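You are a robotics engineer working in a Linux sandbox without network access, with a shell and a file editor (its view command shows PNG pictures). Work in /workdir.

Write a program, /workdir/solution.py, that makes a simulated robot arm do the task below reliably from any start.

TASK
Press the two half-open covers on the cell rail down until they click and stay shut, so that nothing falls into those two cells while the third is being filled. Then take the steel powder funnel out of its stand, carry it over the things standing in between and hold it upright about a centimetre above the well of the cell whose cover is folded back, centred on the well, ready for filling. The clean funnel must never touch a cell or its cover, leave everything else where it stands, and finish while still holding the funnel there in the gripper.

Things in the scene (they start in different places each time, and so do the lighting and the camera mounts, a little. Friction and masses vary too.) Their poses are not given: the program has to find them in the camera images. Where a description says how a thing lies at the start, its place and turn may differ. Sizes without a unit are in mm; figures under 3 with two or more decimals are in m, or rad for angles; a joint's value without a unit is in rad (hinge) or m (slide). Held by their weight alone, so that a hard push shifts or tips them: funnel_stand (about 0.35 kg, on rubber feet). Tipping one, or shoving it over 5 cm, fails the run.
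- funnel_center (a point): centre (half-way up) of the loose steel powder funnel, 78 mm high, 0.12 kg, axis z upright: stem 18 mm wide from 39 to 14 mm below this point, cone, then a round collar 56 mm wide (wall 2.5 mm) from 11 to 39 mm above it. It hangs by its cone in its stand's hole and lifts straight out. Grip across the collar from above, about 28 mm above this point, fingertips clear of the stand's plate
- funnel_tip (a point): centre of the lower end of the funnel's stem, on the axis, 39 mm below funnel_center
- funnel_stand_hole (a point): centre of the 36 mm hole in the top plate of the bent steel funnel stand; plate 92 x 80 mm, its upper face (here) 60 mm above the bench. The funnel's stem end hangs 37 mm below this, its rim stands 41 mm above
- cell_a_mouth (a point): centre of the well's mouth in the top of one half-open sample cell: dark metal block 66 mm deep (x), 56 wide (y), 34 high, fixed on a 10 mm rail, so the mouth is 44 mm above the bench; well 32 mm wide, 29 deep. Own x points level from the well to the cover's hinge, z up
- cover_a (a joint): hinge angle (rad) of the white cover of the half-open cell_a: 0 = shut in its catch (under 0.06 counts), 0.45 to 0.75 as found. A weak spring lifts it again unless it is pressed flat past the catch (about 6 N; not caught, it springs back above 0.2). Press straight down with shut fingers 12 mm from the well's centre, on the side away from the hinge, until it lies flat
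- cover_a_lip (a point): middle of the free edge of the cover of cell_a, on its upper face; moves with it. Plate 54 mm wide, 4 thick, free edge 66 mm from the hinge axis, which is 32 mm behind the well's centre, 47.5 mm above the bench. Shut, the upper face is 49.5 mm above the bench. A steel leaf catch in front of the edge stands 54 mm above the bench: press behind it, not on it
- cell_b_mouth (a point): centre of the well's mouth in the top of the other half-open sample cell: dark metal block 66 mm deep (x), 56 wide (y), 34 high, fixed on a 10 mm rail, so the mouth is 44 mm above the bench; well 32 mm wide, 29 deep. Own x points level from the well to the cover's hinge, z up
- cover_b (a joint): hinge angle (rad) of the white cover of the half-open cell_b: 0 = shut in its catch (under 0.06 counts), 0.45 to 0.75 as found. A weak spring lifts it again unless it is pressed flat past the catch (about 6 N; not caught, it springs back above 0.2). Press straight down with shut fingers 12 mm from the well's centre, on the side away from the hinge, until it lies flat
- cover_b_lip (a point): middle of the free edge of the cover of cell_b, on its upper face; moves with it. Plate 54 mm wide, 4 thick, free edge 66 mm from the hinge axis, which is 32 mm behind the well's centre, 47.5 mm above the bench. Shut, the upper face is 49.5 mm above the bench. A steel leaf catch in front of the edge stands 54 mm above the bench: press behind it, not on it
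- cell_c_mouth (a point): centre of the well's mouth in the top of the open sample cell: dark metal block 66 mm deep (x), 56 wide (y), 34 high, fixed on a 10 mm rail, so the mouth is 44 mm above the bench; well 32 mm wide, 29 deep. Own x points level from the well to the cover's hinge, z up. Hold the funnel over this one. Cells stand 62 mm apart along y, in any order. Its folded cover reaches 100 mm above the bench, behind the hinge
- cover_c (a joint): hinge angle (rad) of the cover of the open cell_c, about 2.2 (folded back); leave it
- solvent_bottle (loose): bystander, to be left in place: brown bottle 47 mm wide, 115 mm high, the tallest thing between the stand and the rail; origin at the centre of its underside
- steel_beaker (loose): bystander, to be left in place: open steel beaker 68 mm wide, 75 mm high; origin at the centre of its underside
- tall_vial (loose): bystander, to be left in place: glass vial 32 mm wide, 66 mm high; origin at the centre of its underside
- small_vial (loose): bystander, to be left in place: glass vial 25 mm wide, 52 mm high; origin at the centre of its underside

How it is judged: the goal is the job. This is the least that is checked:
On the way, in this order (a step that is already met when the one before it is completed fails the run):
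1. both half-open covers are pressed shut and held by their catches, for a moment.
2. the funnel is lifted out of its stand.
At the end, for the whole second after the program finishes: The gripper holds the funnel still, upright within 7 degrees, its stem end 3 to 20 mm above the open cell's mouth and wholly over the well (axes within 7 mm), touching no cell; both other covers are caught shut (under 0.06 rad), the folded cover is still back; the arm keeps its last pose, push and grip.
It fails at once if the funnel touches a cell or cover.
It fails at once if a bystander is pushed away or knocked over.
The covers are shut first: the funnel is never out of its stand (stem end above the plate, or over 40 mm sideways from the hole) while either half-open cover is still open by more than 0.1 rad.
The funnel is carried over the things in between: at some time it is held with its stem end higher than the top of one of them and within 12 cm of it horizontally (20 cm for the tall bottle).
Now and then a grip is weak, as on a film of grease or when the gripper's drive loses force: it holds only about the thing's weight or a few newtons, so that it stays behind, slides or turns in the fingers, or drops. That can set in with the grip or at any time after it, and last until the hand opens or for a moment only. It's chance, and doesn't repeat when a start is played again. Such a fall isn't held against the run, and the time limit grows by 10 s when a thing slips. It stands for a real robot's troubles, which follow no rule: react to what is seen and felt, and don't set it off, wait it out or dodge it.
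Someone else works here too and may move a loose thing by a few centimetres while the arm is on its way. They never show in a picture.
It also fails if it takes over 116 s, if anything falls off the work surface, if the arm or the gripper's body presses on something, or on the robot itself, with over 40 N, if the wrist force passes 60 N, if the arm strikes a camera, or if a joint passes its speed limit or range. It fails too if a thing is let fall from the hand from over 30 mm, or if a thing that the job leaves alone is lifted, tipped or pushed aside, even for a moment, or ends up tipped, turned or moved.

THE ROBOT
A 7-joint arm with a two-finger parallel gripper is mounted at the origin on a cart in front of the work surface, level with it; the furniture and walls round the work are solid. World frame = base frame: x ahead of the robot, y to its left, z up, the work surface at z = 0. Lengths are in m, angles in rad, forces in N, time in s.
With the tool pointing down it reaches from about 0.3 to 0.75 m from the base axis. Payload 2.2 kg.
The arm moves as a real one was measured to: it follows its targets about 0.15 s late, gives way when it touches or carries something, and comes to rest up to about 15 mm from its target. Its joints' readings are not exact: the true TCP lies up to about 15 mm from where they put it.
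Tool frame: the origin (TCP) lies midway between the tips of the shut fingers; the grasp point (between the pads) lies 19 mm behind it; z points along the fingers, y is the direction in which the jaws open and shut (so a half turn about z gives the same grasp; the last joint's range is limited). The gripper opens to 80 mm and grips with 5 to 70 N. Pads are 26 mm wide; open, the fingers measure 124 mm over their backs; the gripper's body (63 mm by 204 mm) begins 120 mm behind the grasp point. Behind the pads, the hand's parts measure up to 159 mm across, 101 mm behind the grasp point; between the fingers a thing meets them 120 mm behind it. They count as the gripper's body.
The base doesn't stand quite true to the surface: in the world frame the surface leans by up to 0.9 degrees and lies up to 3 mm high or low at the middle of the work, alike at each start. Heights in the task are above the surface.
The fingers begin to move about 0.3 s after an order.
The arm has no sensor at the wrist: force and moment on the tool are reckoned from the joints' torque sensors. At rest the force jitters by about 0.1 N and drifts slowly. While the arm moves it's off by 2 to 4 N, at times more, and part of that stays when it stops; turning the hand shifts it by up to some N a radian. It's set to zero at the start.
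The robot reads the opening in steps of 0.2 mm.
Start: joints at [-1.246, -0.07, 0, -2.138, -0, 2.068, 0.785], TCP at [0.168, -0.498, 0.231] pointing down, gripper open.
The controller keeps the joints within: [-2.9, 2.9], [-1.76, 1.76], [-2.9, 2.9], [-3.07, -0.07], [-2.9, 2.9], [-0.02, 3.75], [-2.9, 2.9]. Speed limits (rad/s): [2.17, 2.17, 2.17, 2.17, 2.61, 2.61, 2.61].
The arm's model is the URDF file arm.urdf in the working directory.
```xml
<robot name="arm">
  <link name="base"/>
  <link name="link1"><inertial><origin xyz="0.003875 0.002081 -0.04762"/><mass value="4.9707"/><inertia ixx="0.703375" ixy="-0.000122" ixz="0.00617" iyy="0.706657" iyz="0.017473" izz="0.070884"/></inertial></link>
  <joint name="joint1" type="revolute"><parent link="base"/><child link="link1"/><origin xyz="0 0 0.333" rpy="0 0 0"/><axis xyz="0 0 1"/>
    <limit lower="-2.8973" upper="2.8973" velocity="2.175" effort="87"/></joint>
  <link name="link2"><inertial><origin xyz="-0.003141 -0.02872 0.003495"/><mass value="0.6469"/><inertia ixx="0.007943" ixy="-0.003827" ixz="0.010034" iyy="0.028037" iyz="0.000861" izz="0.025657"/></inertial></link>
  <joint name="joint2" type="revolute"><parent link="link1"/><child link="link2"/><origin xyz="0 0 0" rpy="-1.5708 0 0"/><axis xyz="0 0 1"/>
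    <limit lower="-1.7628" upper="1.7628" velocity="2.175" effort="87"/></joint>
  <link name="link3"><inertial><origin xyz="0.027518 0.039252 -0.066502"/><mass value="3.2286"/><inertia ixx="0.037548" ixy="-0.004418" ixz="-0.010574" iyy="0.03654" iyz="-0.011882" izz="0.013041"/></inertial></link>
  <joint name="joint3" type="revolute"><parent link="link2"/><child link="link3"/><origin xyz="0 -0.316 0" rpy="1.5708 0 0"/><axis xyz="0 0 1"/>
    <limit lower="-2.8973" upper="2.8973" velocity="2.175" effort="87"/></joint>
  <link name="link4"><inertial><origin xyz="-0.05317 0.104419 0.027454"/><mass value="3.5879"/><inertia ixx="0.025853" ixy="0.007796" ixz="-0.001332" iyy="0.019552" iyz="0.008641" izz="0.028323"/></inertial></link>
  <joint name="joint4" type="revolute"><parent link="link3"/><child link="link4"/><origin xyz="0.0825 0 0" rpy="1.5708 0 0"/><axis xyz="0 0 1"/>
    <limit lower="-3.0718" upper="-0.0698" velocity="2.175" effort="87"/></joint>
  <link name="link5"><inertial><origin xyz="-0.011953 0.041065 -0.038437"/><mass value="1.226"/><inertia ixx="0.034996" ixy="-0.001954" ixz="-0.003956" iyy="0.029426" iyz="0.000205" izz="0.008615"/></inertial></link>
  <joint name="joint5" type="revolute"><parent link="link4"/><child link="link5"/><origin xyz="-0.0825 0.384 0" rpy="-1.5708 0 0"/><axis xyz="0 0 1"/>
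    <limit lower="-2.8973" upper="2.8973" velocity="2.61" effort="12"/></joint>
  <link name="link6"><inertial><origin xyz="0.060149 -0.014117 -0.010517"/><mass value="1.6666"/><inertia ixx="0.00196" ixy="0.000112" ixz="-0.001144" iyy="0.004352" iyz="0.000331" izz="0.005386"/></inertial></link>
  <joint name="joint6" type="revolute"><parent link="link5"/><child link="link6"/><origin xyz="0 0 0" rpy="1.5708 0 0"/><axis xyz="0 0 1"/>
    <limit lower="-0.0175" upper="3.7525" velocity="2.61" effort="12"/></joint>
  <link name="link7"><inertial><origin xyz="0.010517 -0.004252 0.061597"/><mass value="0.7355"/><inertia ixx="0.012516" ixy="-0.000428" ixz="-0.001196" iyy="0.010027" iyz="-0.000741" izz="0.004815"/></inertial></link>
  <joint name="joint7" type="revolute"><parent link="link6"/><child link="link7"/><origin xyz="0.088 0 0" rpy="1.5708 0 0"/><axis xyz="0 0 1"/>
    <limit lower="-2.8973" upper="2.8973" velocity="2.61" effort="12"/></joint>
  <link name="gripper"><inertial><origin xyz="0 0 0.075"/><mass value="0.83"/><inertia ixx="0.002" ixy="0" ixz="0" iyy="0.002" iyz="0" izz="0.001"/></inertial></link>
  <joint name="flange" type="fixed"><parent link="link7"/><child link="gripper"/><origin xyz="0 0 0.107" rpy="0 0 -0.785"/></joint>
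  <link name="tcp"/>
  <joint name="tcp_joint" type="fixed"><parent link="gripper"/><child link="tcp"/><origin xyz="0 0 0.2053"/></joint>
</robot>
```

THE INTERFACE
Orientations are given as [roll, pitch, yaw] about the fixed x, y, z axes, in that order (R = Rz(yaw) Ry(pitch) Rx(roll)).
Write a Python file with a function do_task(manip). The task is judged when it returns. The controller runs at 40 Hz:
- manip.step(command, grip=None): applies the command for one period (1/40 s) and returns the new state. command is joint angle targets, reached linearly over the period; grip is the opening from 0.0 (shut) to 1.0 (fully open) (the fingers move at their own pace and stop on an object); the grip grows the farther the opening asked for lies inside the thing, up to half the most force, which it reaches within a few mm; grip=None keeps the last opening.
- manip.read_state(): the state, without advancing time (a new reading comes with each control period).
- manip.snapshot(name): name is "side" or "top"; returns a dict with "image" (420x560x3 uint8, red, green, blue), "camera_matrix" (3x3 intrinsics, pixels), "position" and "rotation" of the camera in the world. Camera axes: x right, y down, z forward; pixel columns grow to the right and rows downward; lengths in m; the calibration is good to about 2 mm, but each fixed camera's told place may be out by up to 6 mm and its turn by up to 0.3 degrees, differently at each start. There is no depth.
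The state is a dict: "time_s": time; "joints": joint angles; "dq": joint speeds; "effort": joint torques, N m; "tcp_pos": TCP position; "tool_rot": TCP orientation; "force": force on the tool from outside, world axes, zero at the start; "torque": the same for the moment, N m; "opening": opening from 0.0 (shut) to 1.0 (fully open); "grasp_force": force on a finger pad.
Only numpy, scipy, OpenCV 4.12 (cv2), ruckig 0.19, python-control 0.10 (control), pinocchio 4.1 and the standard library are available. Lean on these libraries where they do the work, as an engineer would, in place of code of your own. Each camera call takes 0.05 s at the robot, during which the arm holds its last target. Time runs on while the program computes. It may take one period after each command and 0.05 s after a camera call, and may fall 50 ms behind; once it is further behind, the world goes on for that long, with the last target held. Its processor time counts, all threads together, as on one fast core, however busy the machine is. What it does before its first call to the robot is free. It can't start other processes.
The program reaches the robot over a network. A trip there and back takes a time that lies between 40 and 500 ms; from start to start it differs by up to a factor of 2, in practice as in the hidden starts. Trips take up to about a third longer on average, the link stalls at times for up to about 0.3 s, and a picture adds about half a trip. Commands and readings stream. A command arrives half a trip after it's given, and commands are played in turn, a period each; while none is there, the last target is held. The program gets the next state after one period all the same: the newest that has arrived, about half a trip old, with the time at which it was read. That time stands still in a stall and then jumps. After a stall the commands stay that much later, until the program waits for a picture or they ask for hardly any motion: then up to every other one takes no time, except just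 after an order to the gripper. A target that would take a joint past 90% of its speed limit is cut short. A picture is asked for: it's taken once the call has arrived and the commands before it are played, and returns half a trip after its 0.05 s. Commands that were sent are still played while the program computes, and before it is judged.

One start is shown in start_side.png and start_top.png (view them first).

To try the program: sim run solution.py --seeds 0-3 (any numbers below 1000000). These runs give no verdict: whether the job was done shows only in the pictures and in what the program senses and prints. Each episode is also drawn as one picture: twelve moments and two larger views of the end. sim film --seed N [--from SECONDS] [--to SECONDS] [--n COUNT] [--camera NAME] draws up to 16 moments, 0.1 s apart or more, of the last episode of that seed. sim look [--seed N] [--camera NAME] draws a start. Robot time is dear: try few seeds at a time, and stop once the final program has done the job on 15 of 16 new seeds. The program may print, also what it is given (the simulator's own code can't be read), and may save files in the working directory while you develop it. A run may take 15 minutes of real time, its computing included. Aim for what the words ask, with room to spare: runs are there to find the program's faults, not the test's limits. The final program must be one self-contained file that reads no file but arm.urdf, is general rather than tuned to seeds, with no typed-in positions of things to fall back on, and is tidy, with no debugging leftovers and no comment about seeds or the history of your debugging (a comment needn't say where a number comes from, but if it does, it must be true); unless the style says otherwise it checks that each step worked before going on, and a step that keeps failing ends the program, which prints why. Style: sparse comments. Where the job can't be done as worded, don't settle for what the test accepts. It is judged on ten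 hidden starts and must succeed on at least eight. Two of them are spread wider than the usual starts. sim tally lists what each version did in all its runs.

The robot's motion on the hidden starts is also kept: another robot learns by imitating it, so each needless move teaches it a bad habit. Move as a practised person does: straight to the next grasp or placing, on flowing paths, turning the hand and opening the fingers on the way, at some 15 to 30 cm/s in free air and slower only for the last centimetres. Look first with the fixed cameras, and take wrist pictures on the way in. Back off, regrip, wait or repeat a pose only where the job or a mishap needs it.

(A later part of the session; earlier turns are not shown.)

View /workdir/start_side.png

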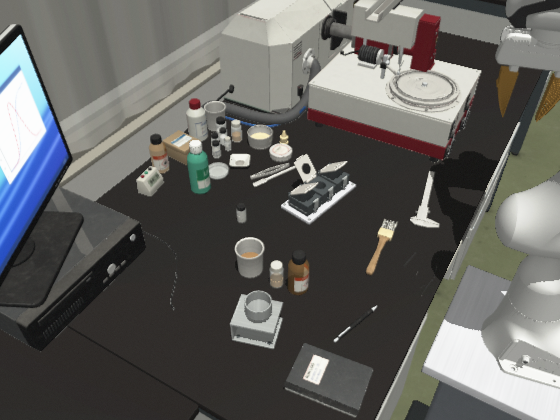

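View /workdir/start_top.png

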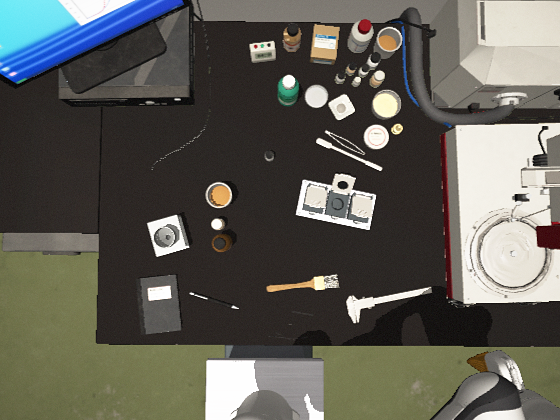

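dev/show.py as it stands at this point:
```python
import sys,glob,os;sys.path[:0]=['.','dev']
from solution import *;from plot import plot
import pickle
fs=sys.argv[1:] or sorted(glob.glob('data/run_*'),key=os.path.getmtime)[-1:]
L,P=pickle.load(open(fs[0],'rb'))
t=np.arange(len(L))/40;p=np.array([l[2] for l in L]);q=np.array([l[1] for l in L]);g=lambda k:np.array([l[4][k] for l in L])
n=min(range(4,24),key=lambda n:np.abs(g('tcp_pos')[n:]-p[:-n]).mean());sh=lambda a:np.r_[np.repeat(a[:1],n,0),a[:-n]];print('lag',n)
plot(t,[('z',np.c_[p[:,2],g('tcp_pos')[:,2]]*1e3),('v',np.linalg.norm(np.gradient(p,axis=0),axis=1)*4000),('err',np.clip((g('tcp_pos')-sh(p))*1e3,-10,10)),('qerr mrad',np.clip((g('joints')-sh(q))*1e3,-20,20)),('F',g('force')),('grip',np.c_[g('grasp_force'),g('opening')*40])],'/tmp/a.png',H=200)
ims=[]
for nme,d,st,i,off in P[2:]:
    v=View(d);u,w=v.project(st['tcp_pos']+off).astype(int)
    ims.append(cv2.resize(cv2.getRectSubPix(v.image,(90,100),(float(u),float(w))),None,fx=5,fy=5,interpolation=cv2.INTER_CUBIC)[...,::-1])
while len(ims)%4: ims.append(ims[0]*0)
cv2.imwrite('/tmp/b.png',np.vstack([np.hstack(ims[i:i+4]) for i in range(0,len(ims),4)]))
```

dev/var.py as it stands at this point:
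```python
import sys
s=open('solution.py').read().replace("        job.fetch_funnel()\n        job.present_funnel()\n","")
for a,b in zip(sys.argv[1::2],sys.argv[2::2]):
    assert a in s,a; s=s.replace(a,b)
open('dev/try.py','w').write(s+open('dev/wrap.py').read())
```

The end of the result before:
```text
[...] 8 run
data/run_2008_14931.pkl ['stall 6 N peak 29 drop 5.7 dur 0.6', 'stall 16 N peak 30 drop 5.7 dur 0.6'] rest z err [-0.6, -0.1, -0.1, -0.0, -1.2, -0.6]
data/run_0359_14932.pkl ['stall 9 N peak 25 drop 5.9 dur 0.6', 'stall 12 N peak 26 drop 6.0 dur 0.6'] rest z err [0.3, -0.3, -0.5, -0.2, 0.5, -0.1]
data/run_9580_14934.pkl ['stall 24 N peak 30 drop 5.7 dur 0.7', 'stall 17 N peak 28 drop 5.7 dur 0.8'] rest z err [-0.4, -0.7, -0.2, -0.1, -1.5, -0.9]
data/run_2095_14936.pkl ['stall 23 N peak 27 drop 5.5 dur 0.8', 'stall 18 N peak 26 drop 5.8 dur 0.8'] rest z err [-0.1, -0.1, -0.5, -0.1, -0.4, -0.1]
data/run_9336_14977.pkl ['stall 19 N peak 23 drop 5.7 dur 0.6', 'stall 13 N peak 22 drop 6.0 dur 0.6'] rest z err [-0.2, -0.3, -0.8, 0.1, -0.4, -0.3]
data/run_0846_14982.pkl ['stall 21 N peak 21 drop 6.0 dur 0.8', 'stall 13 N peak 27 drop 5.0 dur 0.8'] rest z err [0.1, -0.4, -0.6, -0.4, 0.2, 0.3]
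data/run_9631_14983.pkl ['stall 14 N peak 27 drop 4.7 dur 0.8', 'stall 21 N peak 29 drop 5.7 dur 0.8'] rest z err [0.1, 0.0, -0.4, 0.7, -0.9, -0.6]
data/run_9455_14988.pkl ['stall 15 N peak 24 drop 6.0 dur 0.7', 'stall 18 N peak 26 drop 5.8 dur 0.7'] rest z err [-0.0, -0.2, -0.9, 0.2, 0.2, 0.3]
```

```bash
cd /workdir; cat > dev/probe_tail.py <<'E'

def do_task(manip):
    job=Job(manip);job.run();arm=job.arm;R=turn('z',job.scene.rail_yaw)
    arm.anchor();p0=arm.pos.copy();rot=arm.rot
    def feel(d,far):
        arm.hold(.6);arm.anchor();a=arm.pos.copy();f0=arm.state['force']@d;log=[]
        for k in range(int(far/.008*40)):
            arm.servo(arm.path_pos+d*.008*DT,rot);log.append(((arm.pos-p0)@d*1e3,-(arm.state['force']@d-f0)))
        for k in range(24): arm.hold(DT);log.append(((arm.pos-p0)@d*1e3,-(arm.state['force']@d-f0)))
        print(np.round(d,1),' '.join('%.1f/%.0f'%l for l in log[12::7]));arm.anchor();return log[-1][0]
    c=p0-UP*.019
    arm.move([(c,.04,0)])
    for ax in(0,1):
        r=[]
        for s in(1,-1):
            r.append(feel(s*R[:,ax],.0115));arm.move([(c,.04,0)],rot)
        print('axis',ax,'walls',np.round(r,1),'well centre lies at %.1f mm'%((r[0]-r[1])/2))
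    arm.move([(p0,.04,0),(p0+R[:,0]*-.016,.04,0)],rot);print('gap %.1f'%feel(-UP,.018))
E
cat solution.py dev/probe_tail.py > dev/try.py; sim run dev/try.py --seeds 9-11 | grep -v drawn
```

```text
seed 9: ran (38.58 s, 0.21 s of it while the program computed)
  peaks (forces smoothed over 0.04 s; joint_speed as a share of its limit): {'wrist_N': 21.56, 'joint_speed': 0.28}
  printed:
      9.2 s  covers pressed, now at [2.2 0.  0. ] rad; hand offset [-8.2 23.  -4. ] mm
     11.4 s  above the funnel, 0 mm from where it was last seen
     14.8 s  lifted: 35 N grip, funnel 0.0 mm aside, 2.8 mm low, turned 0.9 degrees (0.36)
     17.8 s  stem end off by [ 1.7  1.1 26.6] mm, leaning 0.2 degrees; 35 N grip, funnel -1.2 mm aside, 0.8 mm low, turned 0.9 degrees (0.48)
     19.0 s  stem end off by [-1.7 -0.8 -0.9] mm, leaning 0.9 degrees; 35 N grip, funnel -1.4 mm aside, 1.4 mm low, turned 0.0 degrees (0.48)
    [ 1.  -0.3 -0. ] -0.4/-0 0.2/-1 2.2/-1 3.7/-0 4.8/0 6.0/1 7.5/1 8.9/1 9.5/1 9.6/1
    [-1.   0.3  0. ] -0.4/0 0.8/-0 2.0/1 3.4/2 4.6/2 4.9/3 5.2/3 5.6/2 5.9/2 5.9/2
    axis 0 walls [9.6 5.9] well centre lies at 1.9 mm
    [0.3 1.  0. ] -0.1/0 0.8/1 3.2/2 4.4/1 5.8/2 7.1/1 8.1/4 8.3/5 8.4/5 8.4/5
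    [-0.3 -1.  -0. ] -0.6/0 0.1/1 0.9/1 2.5/1 3.6/1 5.3/2 6.3/4 6.3/4 6.5/5 6.5/5
    axis 1 walls [8.4 6.5] well centre lies at 0.9 mm
    [-0. -0. -1.] 0.9/-0 2.1/-0 3.0/-0 4.6/-0 6.2/-1 7.6/-1 8.9/0 10.4/0 11.1/2 11.2/2 11.2/3 11.3/6 11.3/6 11.4/8 11.4/7
    gap 11.4
seed 10: ran (39.34 s, 0.22 s of it while the program computed)
  peaks (forces smoothed over 0.04 s; joint_speed as a share of its limit): {'wrist_N': 20.13, 'joint_speed': 0.37}
  printed:
     10.5 s  covers pressed, now at [0.  2.2 0. ] rad; hand offset [-8.3 17.5 -3.8] mm
     12.5 s  above the funnel, 1 mm from where it was last seen
     16.0 s  lifted: 35 N grip, funnel -4.6 mm aside, -0.6 mm low, turned 0.0 degrees (0.45)
     18.5 s  stem end off by [-0.9  0.6 28. ] mm, leaning 0.3 degrees; 34 N grip, funnel -6.0 mm aside, -3.4 mm low, turned 0.0 degrees (0.42)
     19.9 s  stem end off by [ 0.7 -1.4 -2.3] mm, leaning 0.3 degrees; 34 N grip, funnel -4.0 mm aside, -0.8 mm low, turned 0.0 degrees (0.46)
    [ 1.  -0.1 -0. ] -0.8/-0 0.1/1 2.1/0 3.3/1 4.9/0 6.1/1 7.2/-0 8.2/1 9.0/2 9.7/2
    [-1.   0.1  0. ] -0.6/1 0.4/-1 1.8/-0 3.1/-0 4.3/1 5.1/1 6.1/1 7.3/0 8.8/0 9.1/1
    axis 0 walls [9.7 9.1] well centre lies at 0.3 mm
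    [0.1 1.  0. ] 0.2/1 1.8/-0 1.8/-0 4.0/0 4.1/0 5.3/-0 7.0/-0 7.6/1 7.9/2 8.5/4
    [-0.1 -1.  -0. ] -0.8/-0 0.1/1 1.3/1 2.7/1 4.1/2 5.3/2 6.1/3 6.6/3 7.2/3 7.3/3
    axis 1 walls [8.7 7.3] well centre lies at 0.7 mm
    [-0. -0. -1.] 0.4/0 1.4/1 2.3/2 3.5/2 5.0/2 6.3/3 7.7/4 8.5/4 8.5/5 8.7/6 8.9/8 9.5/8 10.6/7 12.2/6 12.3/6
    gap 12.3
seed 11: ran (41.43 s, 0.19 s of it while the program computed)
  peaks (forces smoothed over 0.04 s; joint_speed as a share of its limit): {'wrist_N': 34.31, 'joint_speed': 0.3}
  printed:
     10.1 s  covers pressed, now at [0.  0.  2.2] rad; hand offset [ 8.8  4.6 -5. ] mm
     13.4 s  above the funnel, 0 mm from where it was last seen
     17.0 s  lifted: 35 N grip, funnel -0.8 mm aside, 1.2 mm low, turned 0.0 degrees (0.56)
     20.5 s  stem end off by [-1.5 -0.2 20.7] mm, leaning 0.9 degrees; 35 N grip, funnel 0.0 mm aside, 4.6 mm low, turned -0.9 degrees (0.40)
     21.9 s  stem end off by [-0.6 -0.6 -2. ] mm, leaning 0.9 degrees; 35 N grip, funnel 0.0 mm aside, 6.0 mm low, turned -1.7 degrees (0.49)
    [1. 0. 0.] -0.3/0 -0.1/1 2.0/2 3.4/2 4.6/1 6.4/3 6.7/3 7.0/4 7.4/5 7.6/4
    [-1. -0. -0.] -0.6/-0 -0.2/1 1.1/2 2.1/2 3.5/3 5.0/4 5.8/3 6.3/4 7.0/4 7.2/4
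    axis 0 walls [7.5 7.2] well centre lies at 0.1 mm
    [-0.  1.  0.] 0.2/-0 1.0/-0 2.9/-1 4.0/-0 4.5/1 4.6/2 4.9/2 5.1/4 5.3/4 5.4/5
    [ 0. -1. -0.] -1.6/-0 -0.8/0 -0.1/1 1.1/-0 2.5/2 3.8/1 5.2/1 7.0/-0 8.1/1 9.3/2
    axis 1 walls [5.4 9.3] well centre lies at -2.0 mm
    [-0. -0. -1.] 0.5/-0 1.2/0 2.2/2 4.0/1 5.4/3 6.5/3 7.9/2 9.3/2 10.4/4 10.5/5 10.5/6 10.6/8 10.6/10 10.7/11 10.7/11
    gap 10.7
3 run
```

```bash
cd /workdir; cat > dev/inj.py <<'E'
import sys
T={
'moved':'''
_r=Job.reach_for_funnel
def _f(s,z):
    if not hasattr(s,'k'): s.k=1; s.scene.stand_pos=s.scene.stand_pos+[.03,.03,0]
    _r(s,z)
Job.reach_for_funnel=_f
_l=Job.lift_funnel
def _g(s):
    _l(s)
    if s.k==1: s.k=2; raise Mishap('injected after lift')
Job.lift_funnel=_g
''',
'behind':'''
_l=Job.lift_funnel
def _g(s):
    if not hasattr(s,'k'):
        s.k=1; a=s.arm; sv=a.servo; a.grip=.72; a.hold(.4)
        def servo(p,r):
            if p[2]>.105 and a.grip==.72: a.grip=0.
            sv(p,r)
        a.servo=servo
    _l(s)
Job.lift_funnel=_g
''',
'back':'''
_l=Job.look_at_funnel
def _g(s):
    _l(s); s.k=getattr(s,'k',0)+1
    if s.k==2: raise Mishap('injected at the well')
Job.look_at_funnel=_g
''',
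'rim':'''
_l=Job.grip_funnel
def _g(s):
    if not hasattr(s,'k'): s.k=1; s.scene.stand_pos=s.scene.stand_pos+s.grasp_rot()[:,1]*.017
    _l(s)
Job.grip_funnel=_g
''',
}
open('dev/try.py','w').write(open('solution.py').read()+T[sys.argv[1]]+open('dev/wrap.py').read())
E
n=12; for k in moved behind back rim; do echo == $k; python3 dev/inj.py $k; sim run dev/try.py --seeds $n; n=$((n+1)); done
```

```text
== moved
seed 12: ran (28.87 s, 0.39 s of it while the program computed)
  peaks (forces smoothed over 0.04 s; joint_speed as a share of its limit): {'wrist_N': 19.82, 'joint_speed': 0.32}
  printed:
     10.9 s  covers pressed, now at [0.  2.2 0. ] rad; hand offset [-5.6 10.9 -3.6] mm
     13.2 s  above the funnel, 43 mm from where it was last seen
     17.2 s  lifted: 35 N grip, funnel -2.6 mm aside, 0.0 mm low, turned 0.0 degrees (0.51)
     17.2 s  injected after lift
     23.1 s  lifted: 35 N grip, funnel -2.0 mm aside, 2.0 mm low, turned 4.3 degrees (0.39)
     25.9 s  stem end off by [ 1.5 -2.3 27.9] mm, leaning 0.7 degrees; 35 N grip, funnel -2.0 mm aside, -0.6 mm low, turned 4.3 degrees (0.40)
     27.3 s  stem end off by [-0.1 -2.  -0.4] mm, leaning 1.1 degrees; 35 N grip, funnel -2.0 mm aside, 0.0 mm low, turned 5.2 degrees (0.44)
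    Done: the covers are shut and the funnel is held over the open well.
    /workdir/data/run_0043_15188.pkl
seed 12 drawn, picture: /workdir/pics/film_36_12.png
1 run
== behind
seed 13: ran (27.09 s, 0.41 s of it while the program computed)
  peaks (forces smoothed over 0.04 s; joint_speed as a share of its limit): {'wrist_N': 26.19, 'joint_speed': 0.3}
  printed:
      9.2 s  covers pressed, now at [2.2  0.07 0.  ] rad; hand offset [-8.3  2.5 -5.3] mm
     11.7 s  above the funnel, 0 mm from where it was last seen
     15.6 s  the funnel slipped out
     17.5 s  above the funnel, 0 mm from where it was last seen
     20.9 s  lifted: 35 N grip, funnel -0.6 mm aside, -2.0 mm low, turned -1.7 degrees (0.51)
     24.3 s  stem end off by [ 1.6  1.2 24.9] mm, leaning 0.9 degrees; 35 N grip, funnel -0.8 mm aside, -2.0 mm low, turned -0.9 degrees (0.58)
     25.6 s  stem end off by [-0.7 -0.   0.5] mm, leaning 0.3 degrees; 35 N grip, funnel -1.4 mm aside, -2.6 mm low, turned -0.9 degrees (0.57)
    Done: the covers are shut and the funnel is held over the open well.
    /workdir/data/run_1927_15252.pkl
seed 13 drawn, picture: /workdir/pics/film_37_13.png
1 run
== back
seed 14: ran (28.4 s, 0.21 s of it while the program computed)
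  peaks (forces smoothed over 0.04 s; joint_speed as a share of its limit): {'wrist_N': 21.18, 'joint_speed': 0.3}
  printed:
      9.6 s  covers pressed, now at [2.2 0.  0. ] rad; hand offset [-2.7  9.  -3.8] mm
     11.8 s  above the funnel, 1 mm from where it was last seen
     15.1 s  lifted: 35 N grip, funnel -0.6 mm aside, 16.6 mm low, turned 0.0 degrees (0.45)
     15.1 s  the grip is giving way
     19.1 s  no firm grip: opening 0.54, 0 N
     21.2 s  above the funnel, 1 mm from where it was last seen
     23.1 s  no firm grip: opening 0.54, 0 N
     25.1 s  above the funnel, 0 mm from where it was last seen
     26.8 s  no firm grip: opening 0.54, 0 N
    Stopped: the funnel could not be held.
    /workdir/data/run_9514_15306.pkl
seed 14 drawn, picture: /workdir/pics/film_38_14.png
1 run
== rim
seed 15: ran (25.84 s, 0.21 s of it while the program computed)
  peaks (forces smoothed over 0.04 s; joint_speed as a share of its limit): {'wrist_N': 21.12, 'joint_speed': 0.29}
  printed:
     10.0 s  covers pressed, now at [0.  2.2 0. ] rad; hand offset [-10.8  12.3  -4. ] mm
     12.8 s  above the funnel, 1 mm from where it was last seen
     14.5 s  no firm grip: opening 0.55, 0 N
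     16.3 s  above the funnel, 17 mm from where it was last seen
     20.0 s  lifted: 35 N grip, funnel -2.0 mm aside, 2.6 mm low, turned 0.0 degrees (0.52)
     23.1 s  stem end off by [ 2.8 -0.7 26.8] mm, leaning 2.6 degrees; 35 N grip, funnel -2.6 mm aside, 0.8 mm low, turned 2.6 degrees (0.47)
     24.4 s  stem end off by [-0.2 -1.2 -1.9] mm, leaning 1.5 degrees; 35 N grip, funnel -1.4 mm aside, 3.2 mm low, turned 0.9 degrees (0.48)
    Done: the covers are shut and the funnel is held over the open well.
    /workdir/data/run_9889_15368.pkl
seed 15 drawn, picture: /workdir/pics/film_39_15.png
1 run
```

```bash
cd /workdir; python3 dev/show.py data/run_9514_15306.pkl; sim film --seed 14 --from 14.5 --to 19.5 --n 16 --camera side
```

View /tmp/a.png

View /tmp/b.png

```text
lag 14
picture: /workdir/pics/part_0_14.png
```

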